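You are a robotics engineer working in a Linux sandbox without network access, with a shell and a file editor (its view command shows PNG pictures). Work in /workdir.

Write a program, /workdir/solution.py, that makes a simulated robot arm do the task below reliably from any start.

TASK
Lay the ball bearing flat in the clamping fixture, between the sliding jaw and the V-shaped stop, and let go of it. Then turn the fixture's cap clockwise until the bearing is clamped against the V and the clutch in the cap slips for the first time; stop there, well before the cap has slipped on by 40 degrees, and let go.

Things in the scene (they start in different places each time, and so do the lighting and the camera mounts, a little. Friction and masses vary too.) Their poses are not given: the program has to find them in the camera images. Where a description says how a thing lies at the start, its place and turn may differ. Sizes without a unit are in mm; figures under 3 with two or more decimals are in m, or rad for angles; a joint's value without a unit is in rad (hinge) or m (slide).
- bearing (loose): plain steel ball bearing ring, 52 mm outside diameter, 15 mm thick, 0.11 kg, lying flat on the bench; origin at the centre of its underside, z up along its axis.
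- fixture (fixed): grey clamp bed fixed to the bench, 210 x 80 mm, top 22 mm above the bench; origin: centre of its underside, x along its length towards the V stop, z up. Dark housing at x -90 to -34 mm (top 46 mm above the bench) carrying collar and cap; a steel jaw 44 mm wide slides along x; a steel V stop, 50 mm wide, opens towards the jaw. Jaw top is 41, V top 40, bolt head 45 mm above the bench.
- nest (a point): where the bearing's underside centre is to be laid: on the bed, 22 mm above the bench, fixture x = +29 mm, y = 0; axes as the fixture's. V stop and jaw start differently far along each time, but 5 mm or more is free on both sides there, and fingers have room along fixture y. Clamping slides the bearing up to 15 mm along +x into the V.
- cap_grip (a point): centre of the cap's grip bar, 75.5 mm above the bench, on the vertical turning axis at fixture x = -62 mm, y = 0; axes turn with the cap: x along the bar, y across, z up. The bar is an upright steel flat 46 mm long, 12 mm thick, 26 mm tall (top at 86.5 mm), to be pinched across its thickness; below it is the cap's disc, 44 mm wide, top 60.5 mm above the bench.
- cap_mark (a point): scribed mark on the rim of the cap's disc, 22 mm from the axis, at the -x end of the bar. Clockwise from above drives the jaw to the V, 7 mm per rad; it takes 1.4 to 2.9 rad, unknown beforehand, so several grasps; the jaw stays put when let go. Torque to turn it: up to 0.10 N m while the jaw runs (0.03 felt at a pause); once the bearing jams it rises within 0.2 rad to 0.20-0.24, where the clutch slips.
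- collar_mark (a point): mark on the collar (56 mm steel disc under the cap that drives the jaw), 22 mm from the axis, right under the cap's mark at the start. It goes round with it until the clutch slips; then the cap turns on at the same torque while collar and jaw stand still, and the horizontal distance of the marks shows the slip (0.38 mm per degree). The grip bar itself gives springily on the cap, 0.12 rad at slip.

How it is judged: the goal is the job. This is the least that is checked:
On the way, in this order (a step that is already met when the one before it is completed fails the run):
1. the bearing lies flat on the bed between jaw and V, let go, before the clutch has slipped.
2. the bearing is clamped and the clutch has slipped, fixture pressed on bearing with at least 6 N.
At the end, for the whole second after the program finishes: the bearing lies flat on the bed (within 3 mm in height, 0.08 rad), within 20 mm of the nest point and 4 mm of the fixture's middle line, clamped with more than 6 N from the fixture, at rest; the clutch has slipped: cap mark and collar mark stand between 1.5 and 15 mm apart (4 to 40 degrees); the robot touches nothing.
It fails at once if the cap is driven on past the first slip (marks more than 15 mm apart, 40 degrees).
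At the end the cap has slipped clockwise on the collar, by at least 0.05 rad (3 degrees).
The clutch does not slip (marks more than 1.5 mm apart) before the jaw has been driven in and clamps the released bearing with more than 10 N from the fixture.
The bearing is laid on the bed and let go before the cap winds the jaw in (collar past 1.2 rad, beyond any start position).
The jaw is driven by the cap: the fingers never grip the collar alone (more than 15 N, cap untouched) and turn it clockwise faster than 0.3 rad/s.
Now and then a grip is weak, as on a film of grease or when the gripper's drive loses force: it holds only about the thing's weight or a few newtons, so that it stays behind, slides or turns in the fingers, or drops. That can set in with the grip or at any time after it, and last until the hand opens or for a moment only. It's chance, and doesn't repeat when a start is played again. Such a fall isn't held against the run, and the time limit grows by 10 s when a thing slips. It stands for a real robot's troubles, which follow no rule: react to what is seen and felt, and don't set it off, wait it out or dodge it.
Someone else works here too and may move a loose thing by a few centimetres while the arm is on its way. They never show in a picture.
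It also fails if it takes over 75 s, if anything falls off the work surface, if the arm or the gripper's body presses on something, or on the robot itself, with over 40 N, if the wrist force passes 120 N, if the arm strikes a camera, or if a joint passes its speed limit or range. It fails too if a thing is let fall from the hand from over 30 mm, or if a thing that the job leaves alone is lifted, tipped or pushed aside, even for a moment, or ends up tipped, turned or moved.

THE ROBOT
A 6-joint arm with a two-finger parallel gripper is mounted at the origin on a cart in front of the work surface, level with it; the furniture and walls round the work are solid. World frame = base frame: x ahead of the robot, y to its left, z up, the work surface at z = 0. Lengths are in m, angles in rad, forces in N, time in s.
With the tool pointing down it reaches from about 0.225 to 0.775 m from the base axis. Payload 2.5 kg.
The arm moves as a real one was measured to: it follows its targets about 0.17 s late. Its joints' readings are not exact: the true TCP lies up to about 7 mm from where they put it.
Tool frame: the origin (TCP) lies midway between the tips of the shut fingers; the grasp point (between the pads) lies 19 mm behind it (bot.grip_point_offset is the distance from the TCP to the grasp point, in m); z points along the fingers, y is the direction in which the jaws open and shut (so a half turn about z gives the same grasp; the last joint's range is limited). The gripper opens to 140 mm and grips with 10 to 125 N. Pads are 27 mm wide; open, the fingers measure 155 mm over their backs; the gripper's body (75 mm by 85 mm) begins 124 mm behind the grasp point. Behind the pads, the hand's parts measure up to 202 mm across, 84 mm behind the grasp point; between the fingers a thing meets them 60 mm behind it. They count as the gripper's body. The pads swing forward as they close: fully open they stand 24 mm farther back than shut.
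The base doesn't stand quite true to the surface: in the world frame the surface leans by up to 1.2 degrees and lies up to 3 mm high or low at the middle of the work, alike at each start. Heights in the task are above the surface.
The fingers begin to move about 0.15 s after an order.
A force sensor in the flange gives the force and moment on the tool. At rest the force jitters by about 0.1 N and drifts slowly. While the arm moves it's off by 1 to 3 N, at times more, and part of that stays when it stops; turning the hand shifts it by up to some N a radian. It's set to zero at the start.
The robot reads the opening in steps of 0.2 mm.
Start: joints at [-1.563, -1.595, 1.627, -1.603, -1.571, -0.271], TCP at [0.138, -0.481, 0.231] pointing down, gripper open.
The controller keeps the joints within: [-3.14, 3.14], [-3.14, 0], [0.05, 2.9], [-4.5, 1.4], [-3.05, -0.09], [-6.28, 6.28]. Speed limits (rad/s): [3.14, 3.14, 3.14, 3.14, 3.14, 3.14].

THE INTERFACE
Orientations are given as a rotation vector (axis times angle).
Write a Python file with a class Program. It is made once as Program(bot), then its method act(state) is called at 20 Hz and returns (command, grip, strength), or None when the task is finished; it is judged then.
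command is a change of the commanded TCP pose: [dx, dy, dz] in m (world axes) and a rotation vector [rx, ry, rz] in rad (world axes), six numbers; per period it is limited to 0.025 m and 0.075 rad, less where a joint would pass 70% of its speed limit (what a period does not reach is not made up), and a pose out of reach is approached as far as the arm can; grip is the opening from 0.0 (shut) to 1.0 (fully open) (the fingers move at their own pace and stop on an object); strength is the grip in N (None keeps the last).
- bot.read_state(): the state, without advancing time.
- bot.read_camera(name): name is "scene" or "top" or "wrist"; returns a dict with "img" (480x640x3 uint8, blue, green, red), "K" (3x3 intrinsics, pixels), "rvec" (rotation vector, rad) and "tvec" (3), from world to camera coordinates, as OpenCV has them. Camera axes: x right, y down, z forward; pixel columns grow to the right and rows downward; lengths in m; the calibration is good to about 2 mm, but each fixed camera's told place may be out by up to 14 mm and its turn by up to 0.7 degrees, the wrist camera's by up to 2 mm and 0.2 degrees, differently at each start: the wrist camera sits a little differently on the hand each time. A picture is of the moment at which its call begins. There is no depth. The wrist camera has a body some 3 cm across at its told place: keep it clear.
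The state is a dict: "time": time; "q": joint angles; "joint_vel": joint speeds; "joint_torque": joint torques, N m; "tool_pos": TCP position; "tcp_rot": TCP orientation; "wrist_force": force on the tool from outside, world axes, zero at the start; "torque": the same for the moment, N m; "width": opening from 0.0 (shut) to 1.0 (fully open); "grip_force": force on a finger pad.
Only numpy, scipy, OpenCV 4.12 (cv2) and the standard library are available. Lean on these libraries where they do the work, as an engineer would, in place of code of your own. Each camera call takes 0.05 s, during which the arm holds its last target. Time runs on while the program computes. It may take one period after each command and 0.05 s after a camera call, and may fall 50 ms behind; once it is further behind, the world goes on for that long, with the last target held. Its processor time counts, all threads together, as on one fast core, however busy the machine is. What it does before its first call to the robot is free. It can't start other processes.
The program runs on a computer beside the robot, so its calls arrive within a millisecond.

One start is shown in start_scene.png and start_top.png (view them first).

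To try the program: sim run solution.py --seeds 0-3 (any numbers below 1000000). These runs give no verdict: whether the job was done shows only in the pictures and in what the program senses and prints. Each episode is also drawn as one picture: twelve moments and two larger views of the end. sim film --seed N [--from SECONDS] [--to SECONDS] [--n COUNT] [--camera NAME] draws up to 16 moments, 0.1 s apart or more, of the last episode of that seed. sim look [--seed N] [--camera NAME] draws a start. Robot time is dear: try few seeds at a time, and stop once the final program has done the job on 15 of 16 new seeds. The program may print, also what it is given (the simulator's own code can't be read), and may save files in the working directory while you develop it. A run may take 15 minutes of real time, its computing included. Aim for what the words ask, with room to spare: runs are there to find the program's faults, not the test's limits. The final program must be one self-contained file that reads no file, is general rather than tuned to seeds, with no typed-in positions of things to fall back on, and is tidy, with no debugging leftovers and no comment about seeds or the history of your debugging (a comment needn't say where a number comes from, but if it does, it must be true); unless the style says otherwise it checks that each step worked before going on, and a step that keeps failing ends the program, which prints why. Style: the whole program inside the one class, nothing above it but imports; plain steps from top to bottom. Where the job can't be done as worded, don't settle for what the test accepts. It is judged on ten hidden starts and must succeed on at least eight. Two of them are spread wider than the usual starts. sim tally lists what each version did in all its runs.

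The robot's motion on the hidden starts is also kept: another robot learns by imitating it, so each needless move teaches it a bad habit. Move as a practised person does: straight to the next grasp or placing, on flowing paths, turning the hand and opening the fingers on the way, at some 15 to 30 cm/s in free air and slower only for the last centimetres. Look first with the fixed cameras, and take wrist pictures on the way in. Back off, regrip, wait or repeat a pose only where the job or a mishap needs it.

View /workdir/start_scene.png

View /workdir/start_top.png

```bash
cd /workdir; ls -la; sim --help; sim run --help; sim look --help; sim film --help; nproc; python3 -V
```

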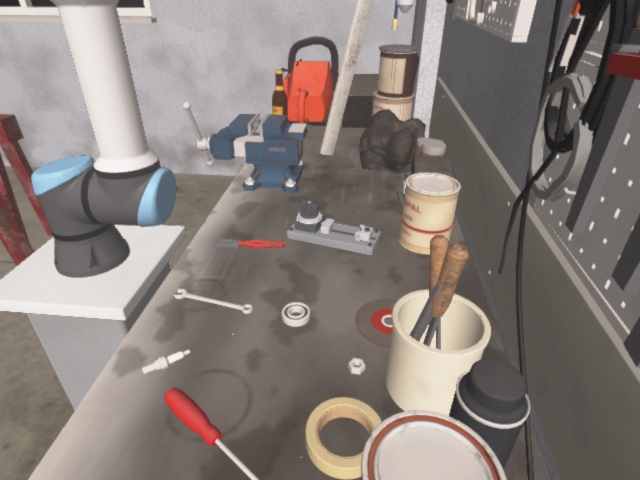

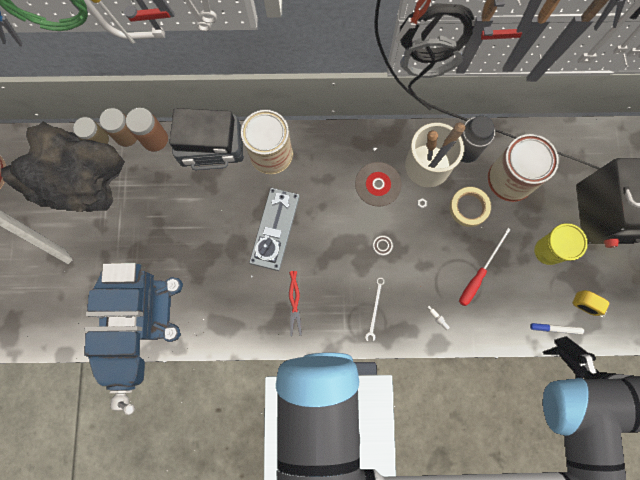

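```text
total 912
drwxr-xr-x  3 agent agent   4096 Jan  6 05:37 .
drwxr-xr-x 23 root  root    4096 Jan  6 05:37 ..
drwxr-xr-x  2 agent agent   4096 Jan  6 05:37 pics
-rw-r--r--  1 agent agent 413694 Jan  1  1970 start_scene.png
-rw-r--r--  1 agent agent 505023 Jan  1  1970 start_top.png
usage: sim [-h] {run,look,film,tally} ...

positional arguments:
  {run,look,film,tally}

options:
  -h, --help            show this help message and exit
usage: sim run [-h] [--seeds SEEDS] [--film] program

positional arguments:
  program

options:
  -h, --help     show this help message and exit
  --seeds SEEDS
  --film
usage: sim look [-h] [--seed SEED] [--camera CAMERA]

options:
  -h, --help       show this help message and exit
  --seed SEED
  --camera CAMERA
usage: sim film [-h] [--seed SEED] [--from START] [--to STOP] [--n N]
                [--camera CAMERA]

options:
  -h, --help       show this help message and exit
  --seed SEED
  --from START
  --to STOP
  --n N
  --camera CAMERA
4
Python 3.13.15
```

```bash
cd /workdir; for s in 0 1 2 3 4 5; do sim look --seed $s --camera top; done; sim look --seed 0 --camera wrist; sim look --seed 1; ls -la pics; sim tally
```

```text
picture: /workdir/pics/look_1.png
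picture: /workdir/pics/look_2.png
picture: /workdir/pics/look_3.png
picture: /workdir/pics/look_4.png
picture: /workdir/pics/look_5.png
picture: /workdir/pics/look_6.png
picture: /workdir/pics/look_7.png
picture: /workdir/pics/look_8.png
total 3724
drwxr-xr-x 2 agent agent   4096 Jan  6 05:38 .
drwxr-xr-x 3 agent agent   4096 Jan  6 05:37 ..
-rw-r--r-- 1 agent agent 500871 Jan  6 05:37 look_1.png
-rw-r--r-- 1 agent agent 506424 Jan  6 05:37 look_2.png
-rw-r--r-- 1 agent agent 510165 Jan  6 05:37 look_3.png
-rw-r--r-- 1 agent agent 504926 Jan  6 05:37 look_4.png
-rw-r--r-- 1 agent agent 510858 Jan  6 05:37 look_5.png
-rw-r--r-- 1 agent agent 512572 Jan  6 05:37 look_6.png
-rw-r--r-- 1 agent agent 326064 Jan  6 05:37 look_7.png
-rw-r--r-- 1 agent agent 414591 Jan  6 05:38 look_8.png
no runs yet
```

```bash
cd /workdir; python3 -c "
import cv2,numpy as np
I=[cv2.imread(f'pics/look_{i}.png') for i in range(1,7)]
cv2.imwrite('m.png',np.vstack([np.hstack(I[0:2]),np.hstack(I[2:4]),np.hstack(I[4:6])]))"
```

View /workdir/m.png

View /workdir/pics/look_7.png

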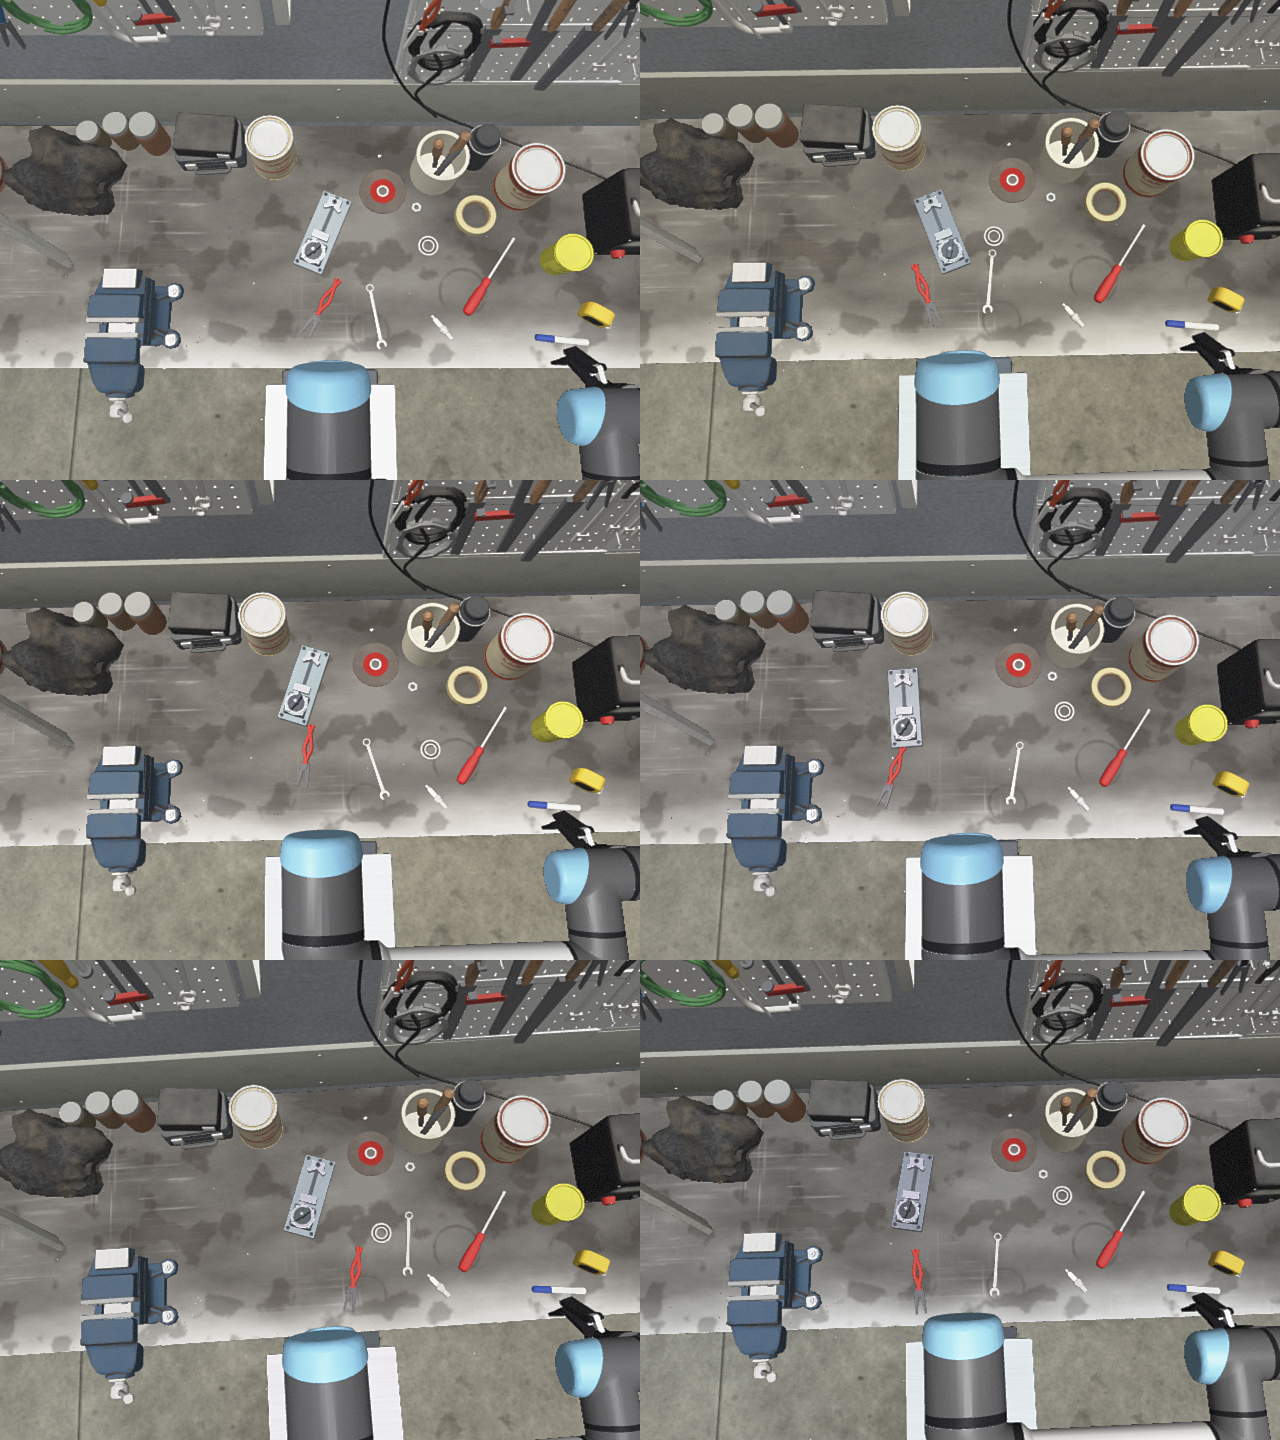

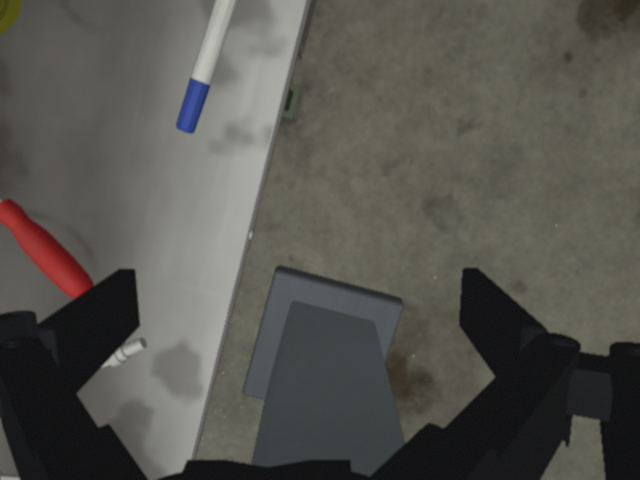

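```bash
cd /workdir; mkdir -p dev data; cat > dev/dump.py <<'E'
import numpy as np, pickle, time, os
class Program:
    def __init__(s,bot):
        s.bot=bot
        d={n:bot.read_camera(n) for n in ('top','scene','wrist')}
        d['state']=bot.read_state()
        n=len([f for f in os.listdir('/workdir/data') if f.startswith('start')])
        pickle.dump(d,open(f'/workdir/data/start{n}.pkl','wb'))
        np.set_printoptions(precision=4,suppress=True)
        import cv2
        for k in ('top','scene','wrist'):
            R=cv2.Rodrigues(np.array(d[k]['rvec']))[0]
            print(k,np.array(d[k]['K']).ravel(),-R.T@np.array(d[k]['tvec']),R.ravel())
        print(d['state'],bot.grip_point_offset,[a for a in dir(bot) if a[0]!='_'])
    def act(s,st): return None
E
sim run dev/dump.py --seeds 0-1; ls data pics
```

```text
seed 0: ran (1.45 s)
  peaks (forces smoothed over 0.04 s; joint_speed as a share of its limit): {'wrist_N': 0.02, 'joint_speed': 0.0}
  printed:
    top [529.3136   0.     329.6066   0.     529.3136 239.4398   0.       0.
       1.    ] [0.2271 0.0148 1.3591] [-0.01   -0.9999  0.009  -0.9769  0.0078 -0.2137  0.2136 -0.0109 -0.9769]
    scene [417.5325   0.     317.3816   0.     417.5325 245.3075   0.       0.
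       1.    ] [ 0.5677 -0.7392  0.538 ] [ 0.9935  0.111  -0.0255  0.0382 -0.5354 -0.8438 -0.1073  0.8373 -0.5361]
    wrist [481.9001   0.     323.566    0.     481.9001 234.0097   0.       0.
       1.    ] [ 0.1459 -0.5506  0.4547] [-0.9616 -0.2744  0.0001 -0.2683  0.9403  0.2092 -0.0575  0.2012 -0.9779]
    {'time': 0.15, 'q': array([-1.5633, -1.5945,  1.6272, -1.6035, -1.5708, -0.2713]), 'joint_vel': array([-0.0005,  0.0001,  0.0006,  0.0005, -0.0007,  0.0003]), 'joint_torque': array([  0.0936, -23.1628, -23.6565,  -2.6072,   0.0034,  -0.0155]), 'tool_pos': array([ 0.1376, -0.4807,  0.2312]), 'tcp_rot': array([ 2.5085, -1.8912, -0.    ]), 'wrist_force': array([-0.0382,  0.1391, -0.0877]), 'torque': array([ 0.0027, -0.0058,  0.0024]), 'grip_force': 0.0, 'width': 1.0003499999999999} 0.0188 ['MotionError', 'grip_point_offset', 'read_camera', 'read_state']
seed 1: ran (1.45 s)
  peaks (forces smoothed over 0.04 s; joint_speed as a share of its limit): {'wrist_N': 0.02, 'joint_speed': 0.0}
  printed:
    top [529.3136   0.     329.6066   0.     529.3136 239.4398   0.       0.
       1.    ] [0.217  0.0071 1.3483] [-0.0187 -0.9998  0.0064 -0.9815  0.0171 -0.1905  0.1904 -0.0099 -0.9817]
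    scene [417.5325   0.     317.3816   0.     417.5325 245.3075   0.       0.
       1.    ] [ 0.5874 -0.7185  0.5329] [ 0.9951  0.0983  0.0042  0.0572 -0.5435 -0.8374 -0.0801  0.8336 -0.5465]
    wrist [481.9001   0.     323.566    0.     481.9001 234.0097   0.       0.
       1.    ] [ 0.1459 -0.5506  0.4547] [-0.9616 -0.2744  0.0001 -0.2683  0.9403  0.2092 -0.0575  0.2012 -0.9779]
    {'time': 0.15, 'q': array([-1.5633, -1.5945,  1.6272, -1.6035, -1.5708, -0.2713]), 'joint_vel': array([-0.0009,  0.0018, -0.0009,  0.    , -0.0009, -0.0017]), 'joint_torque': array([  0.045 , -23.1818, -23.6514,  -2.6449,   0.0043,  -0.0008]), 'tool_pos': array([ 0.1376, -0.4807,  0.2312]), 'tcp_rot': array([ 2.5085, -1.8912, -0.    ]), 'wrist_force': array([ 0.133 , -0.0162,  0.0225]), 'torque': array([ 0.0076, -0.0017,  0.0059]), 'grip_force': 0.0, 'width': 1.0003499999999999} 0.0188 ['MotionError', 'grip_point_offset', 'read_camera', 'read_state']
2 run
data:
start0.pkl
start1.pkl

pics:
look_1.png
look_2.png
look_3.png
look_4.png
look_5.png
look_6.png
look_7.png
look_8.png
```

```bash
cd /workdir; cat > dev/u.py <<'E'
import cv2,numpy as np,pickle
np.set_printoptions(precision=4,suppress=True,linewidth=200)
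def ray(c,uv,z):
    R=cv2.Rodrigues(np.array(c['rvec']))[0];o=-R.T@np.array(c['tvec'])
    d=R.T@np.linalg.inv(c['K'])@[*uv,1];return o+d*(z-o[2])/d[2]
E
python3 -c "
from dev.u import *
d=pickle.load(open('data/start0.pkl','rb'))
c=d['top']
for p,z in (((428,245),.015),((322,232),.022),((313,251),.08),((337,202),.04),((269,135),.12),((440,155),.12),((320,368),0),((320,125),0)): print(p,ray(c,p,z))
a=cv2.resize(c['img'][180:290,280:450],None,fx=7,fy=7,interpolation=cv2.INTER_CUBIC)
b=cv2.resize(d['scene']['img'][200:340,260:430],None,fx=7,fy=7,interpolation=cv2.INTER_CUBIC)
cv2.imwrite('m.png',np.vstack([a,b]))
"
```

View /workdir/m.png

```text
(428, 245) [ 0.4567 -0.2583  0.015 ]
(322, 232) [0.494  0.0128 0.022 ]
(313, 251) [0.4351 0.0352 0.08  ]
(337, 202) [ 0.5678 -0.0268  0.04  ]
(269, 135) [0.7191 0.1387 0.12  ]
(440, 155) [ 0.6607 -0.2789  0.12  ]
(320, 368) [0.1545 0.0234 0.    ]
(320, 125) [0.7947 0.0136 0.    ]
```

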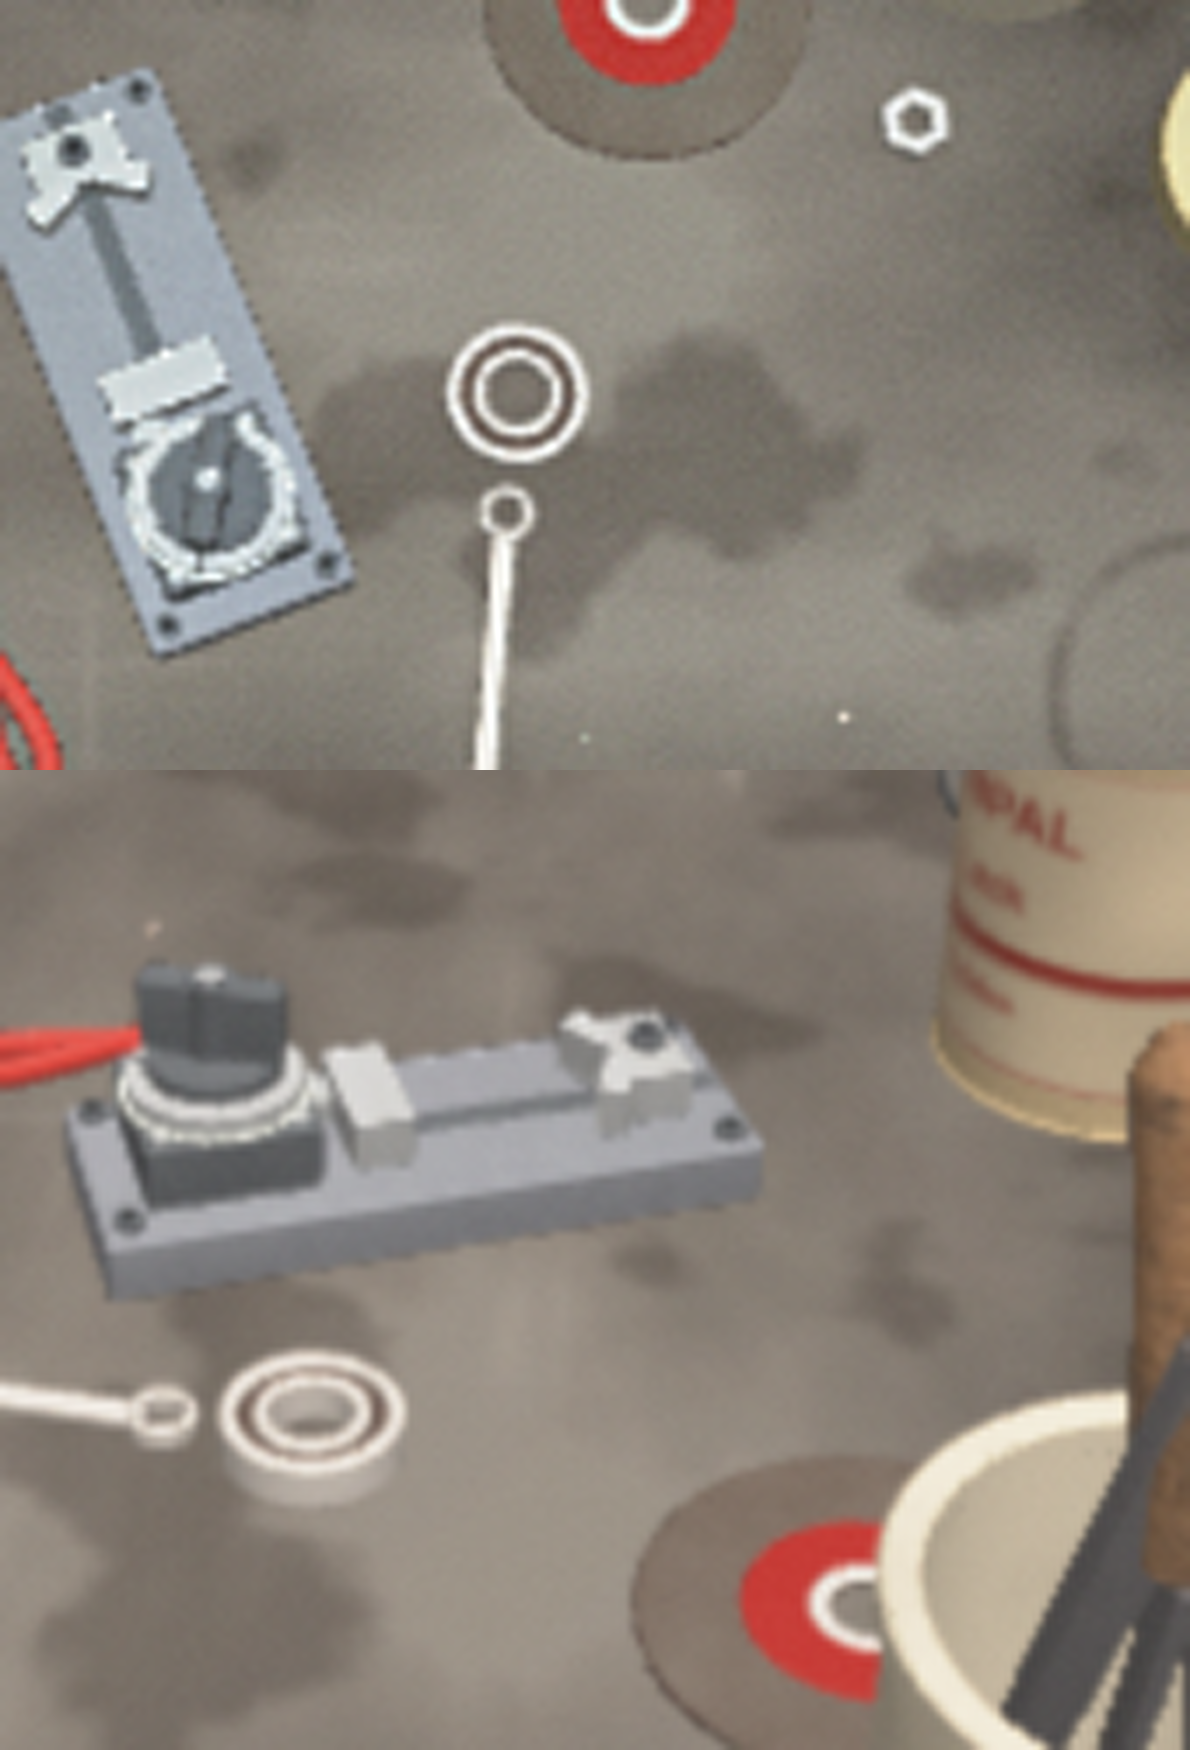

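```bash
cd /workdir; cat > dev/explore.py <<'E'
import numpy as np, pickle, time, os, cv2
from scipy.spatial.transform import Rotation as Ro
class Program:
    def __init__(s,bot):
        s.bot=bot; s.st=bot.read_state(); s.p=np.array(s.st['tool_pos']); s.R=Ro.from_rotvec(s.st['tcp_rot']); s.g=s.run(); s.pics=[]; s.log=[]; s.w=1
    def snap(s,n='wrist'):
        st=s.bot.read_state(); c=s.bot.read_camera(n); c['st']=st; c['name']=n; s.pics.append(c)
    def go(s,p,yaw,w,T,snaps=0):
        p0=s.p.copy();R0=s.R;R1=Ro.from_euler('z',yaw)*Ro.from_euler('x',np.pi);rv=(R1*R0.inv()).as_rotvec()
        n=int(T*20)
        for i in range(1,n+11):
            u=min(1,i/n);u=u*u*(3-2*u)
            q=p0+(np.array(p)-p0)*u;R=Ro.from_rotvec(rv*u)*R0
            c=np.r_[q-s.p,(R*s.R.inv()).as_rotvec()];s.p=q;s.R=R
            yield c,w,30
            if snaps and i%snaps==0: s.snap()
        s.snap()
    def run(s):
        s.snap('top');s.snap('scene')
        yield from s.go([.42,-.255,.2],-.4,.55,2,8)
        yield from s.go([.45,-.255,.1],-.4,.55,1)
        yield from s.go([.45,-.255,.04],-.4,.55,1)
        yield from s.go([.45,-.2,.15],-.4,.37,1)
        yield from s.go([.5,0.0,.15],-.4,.37,1.5,8)
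        s.snap('top');s.snap('scene')
        yield from s.go([.51,0.0,.09],-.4,.37,1)
        yield from s.go([.435,0.035,.13],-.4,.3,1)
        yield from s.go([.435,0.035,.105],-.4,.09,1)
        s.snap('top');s.snap('scene')
        yield from s.go([.435,0.035,.105],1.5,.0,2)
        yield from s.go([.435,0.035,.105],-1.5,.09,3)
        pickle.dump((s.pics,s.log),open('/workdir/data/explore.pkl','wb'))
    def act(s,st):
        s.st=st; s.log.append((st,s.p.copy(),s.R.as_rotvec())); return next(s.g,None)
E
sim run dev/explore.py --seeds 0; python3 -c "
from dev.u import *
P,L=pickle.load(open('data/explore.pkl','rb'))
print(len(P))
I=[c['img'] for c in P]
while len(I)%12:I.append(I[0]*0)
for k in range(len(I)//12): cv2.imwrite(f'm{k}.png',np.vstack([np.hstack(I[k*12+i*3:k*12+i*3+3]) for i in range(4)]))
"
```

View /workdir/m0.png

View /workdir/m1.png

```text
seed 0: ran (22.15 s)
  peaks (forces smoothed over 0.04 s; joint_speed as a share of its limit): {'wrist_N': 1.41, 'joint_speed': 0.47}
seed 0 drawn, picture: /workdir/pics/film_3_0.png
1 run
27
```

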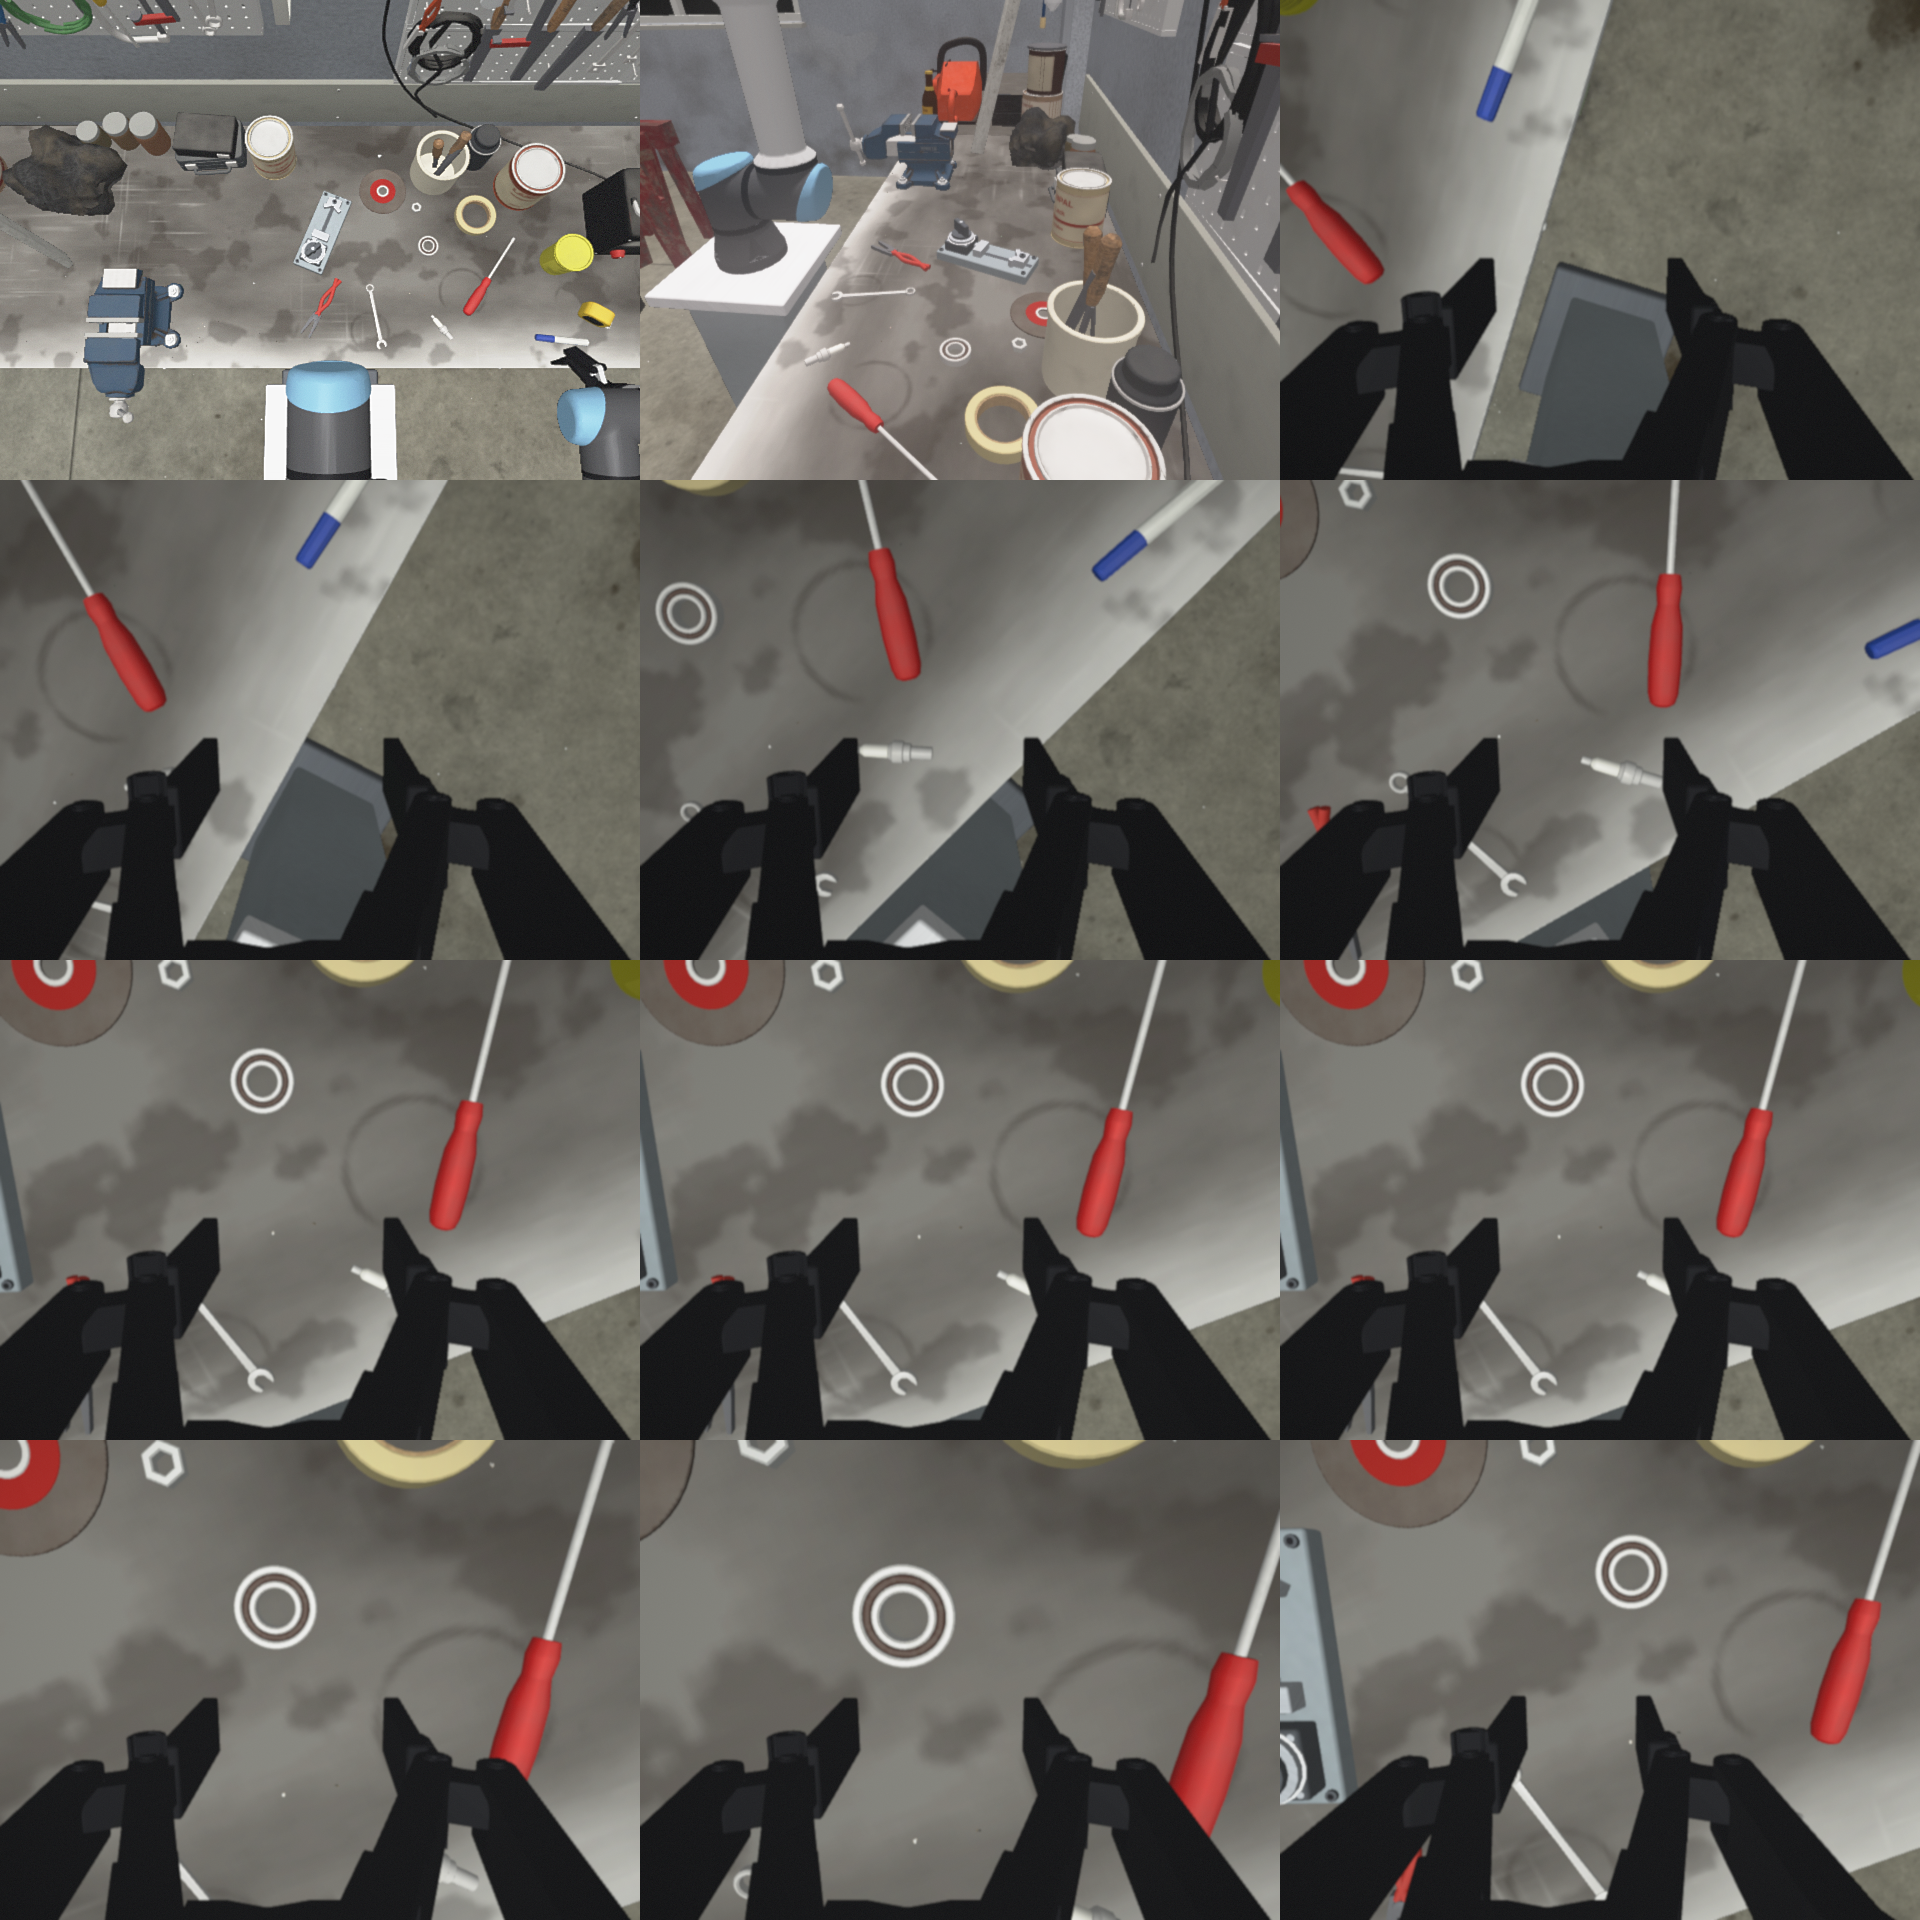

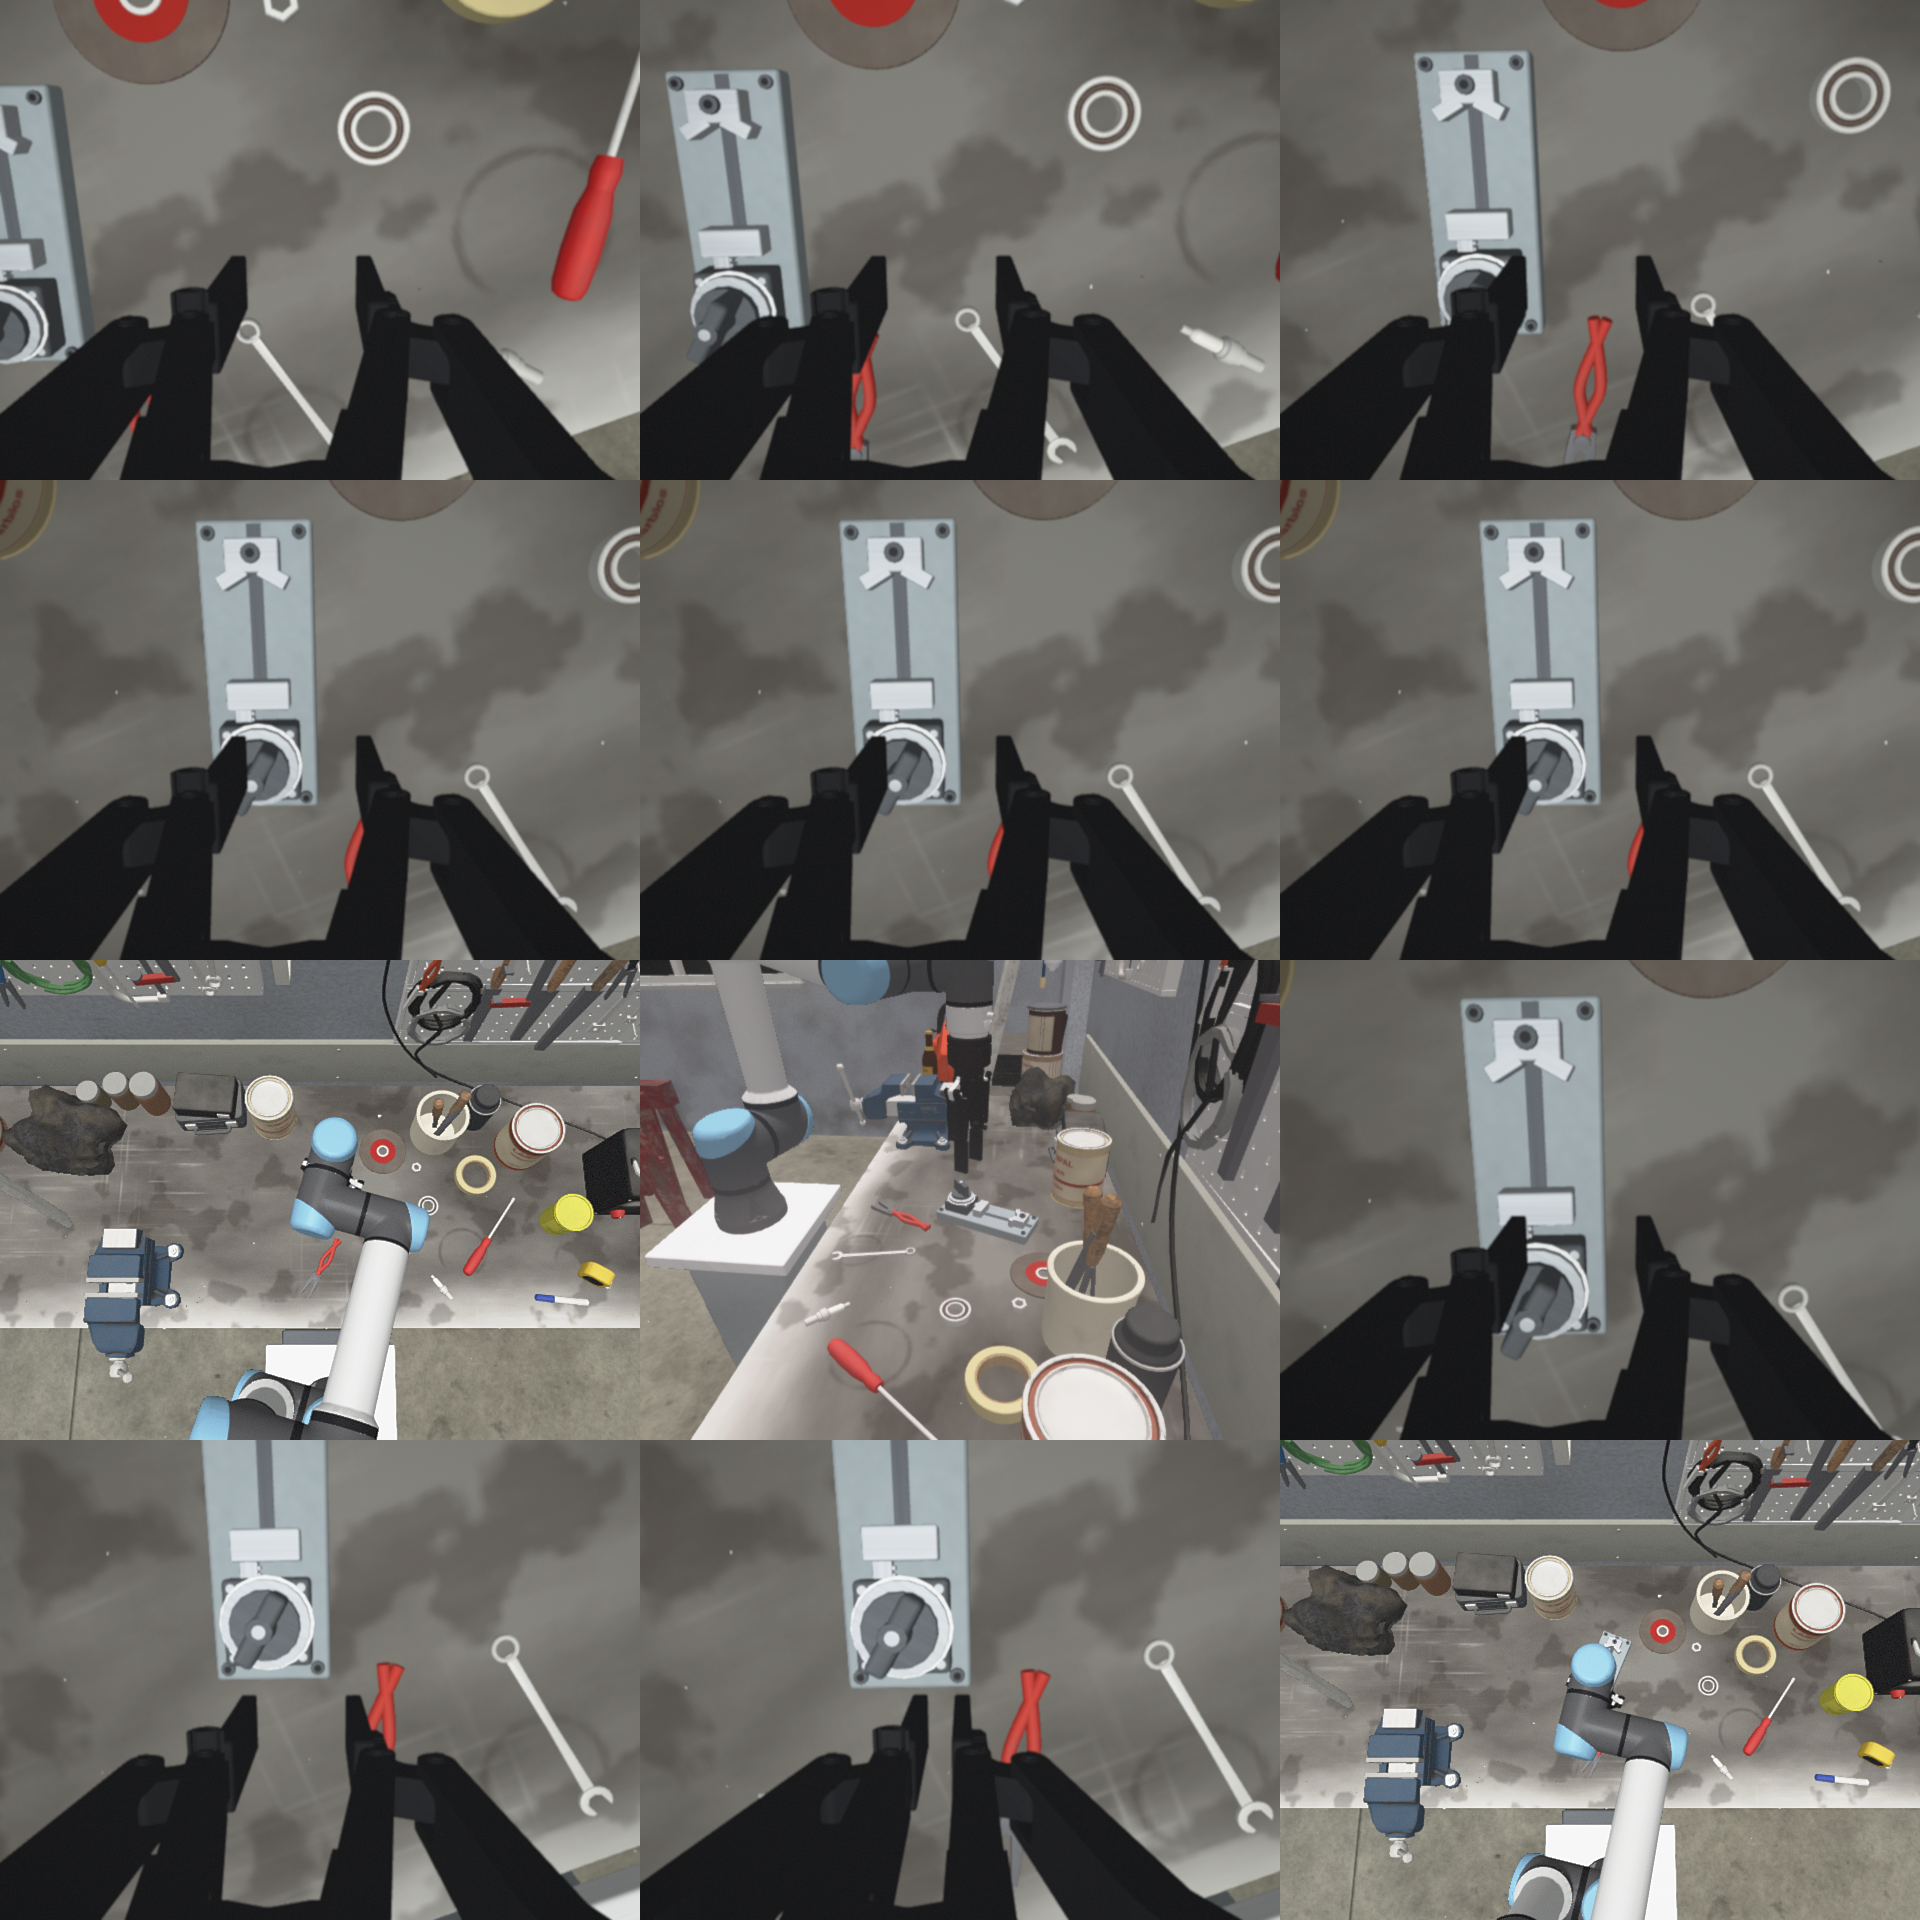

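```bash
cd /workdir; cat >> dev/u.py <<'E'
def cam(c):
    R=cv2.Rodrigues(np.array(c['rvec']))[0];return R,-R.T@np.array(c['tvec'])
def rect(c,ctr,yaw,z,half=(.12,.06),res=.0002):
    R,o=cam(c);cs,sn=np.cos(yaw),np.sin(yaw)
    W,H=int(2*half[0]/res),int(2*half[1]/res)
    ex=np.array([cs,sn,0])*res;ey=np.array([sn,-cs,0])*res
    p0=np.array([*ctr[:2],z])-ex*W/2-ey*H/2
    M=np.array(c['K'])@R@np.c_[ex,ey,p0-o]
    return cv2.warpPerspective(c['img'],M,(W,H),flags=cv2.INTER_CUBIC|cv2.WARP_INVERSE_MAP)
E
python3 -c "
from dev.u import *
P,L=pickle.load(open('data/explore.pkl','rb'))
z=lambda i,x,y,w=140,h=140,f=6:cv2.resize(P[i]['img'][y:y+h,x:x+w],None,fx=f,fy=f,interpolation=cv2.INTER_CUBIC)
cv2.imwrite('m.png',np.vstack([np.hstack([z(22,190,110),z(20,195,30)]),np.hstack([z(20,200,265),z(10,195,105)])]))
cv2.imwrite('m2.png',np.hstack([P[24]['img'],P[25]['img'],P[26]['img']]))
"
```

View /workdir/m.png

View /workdir/m2.png

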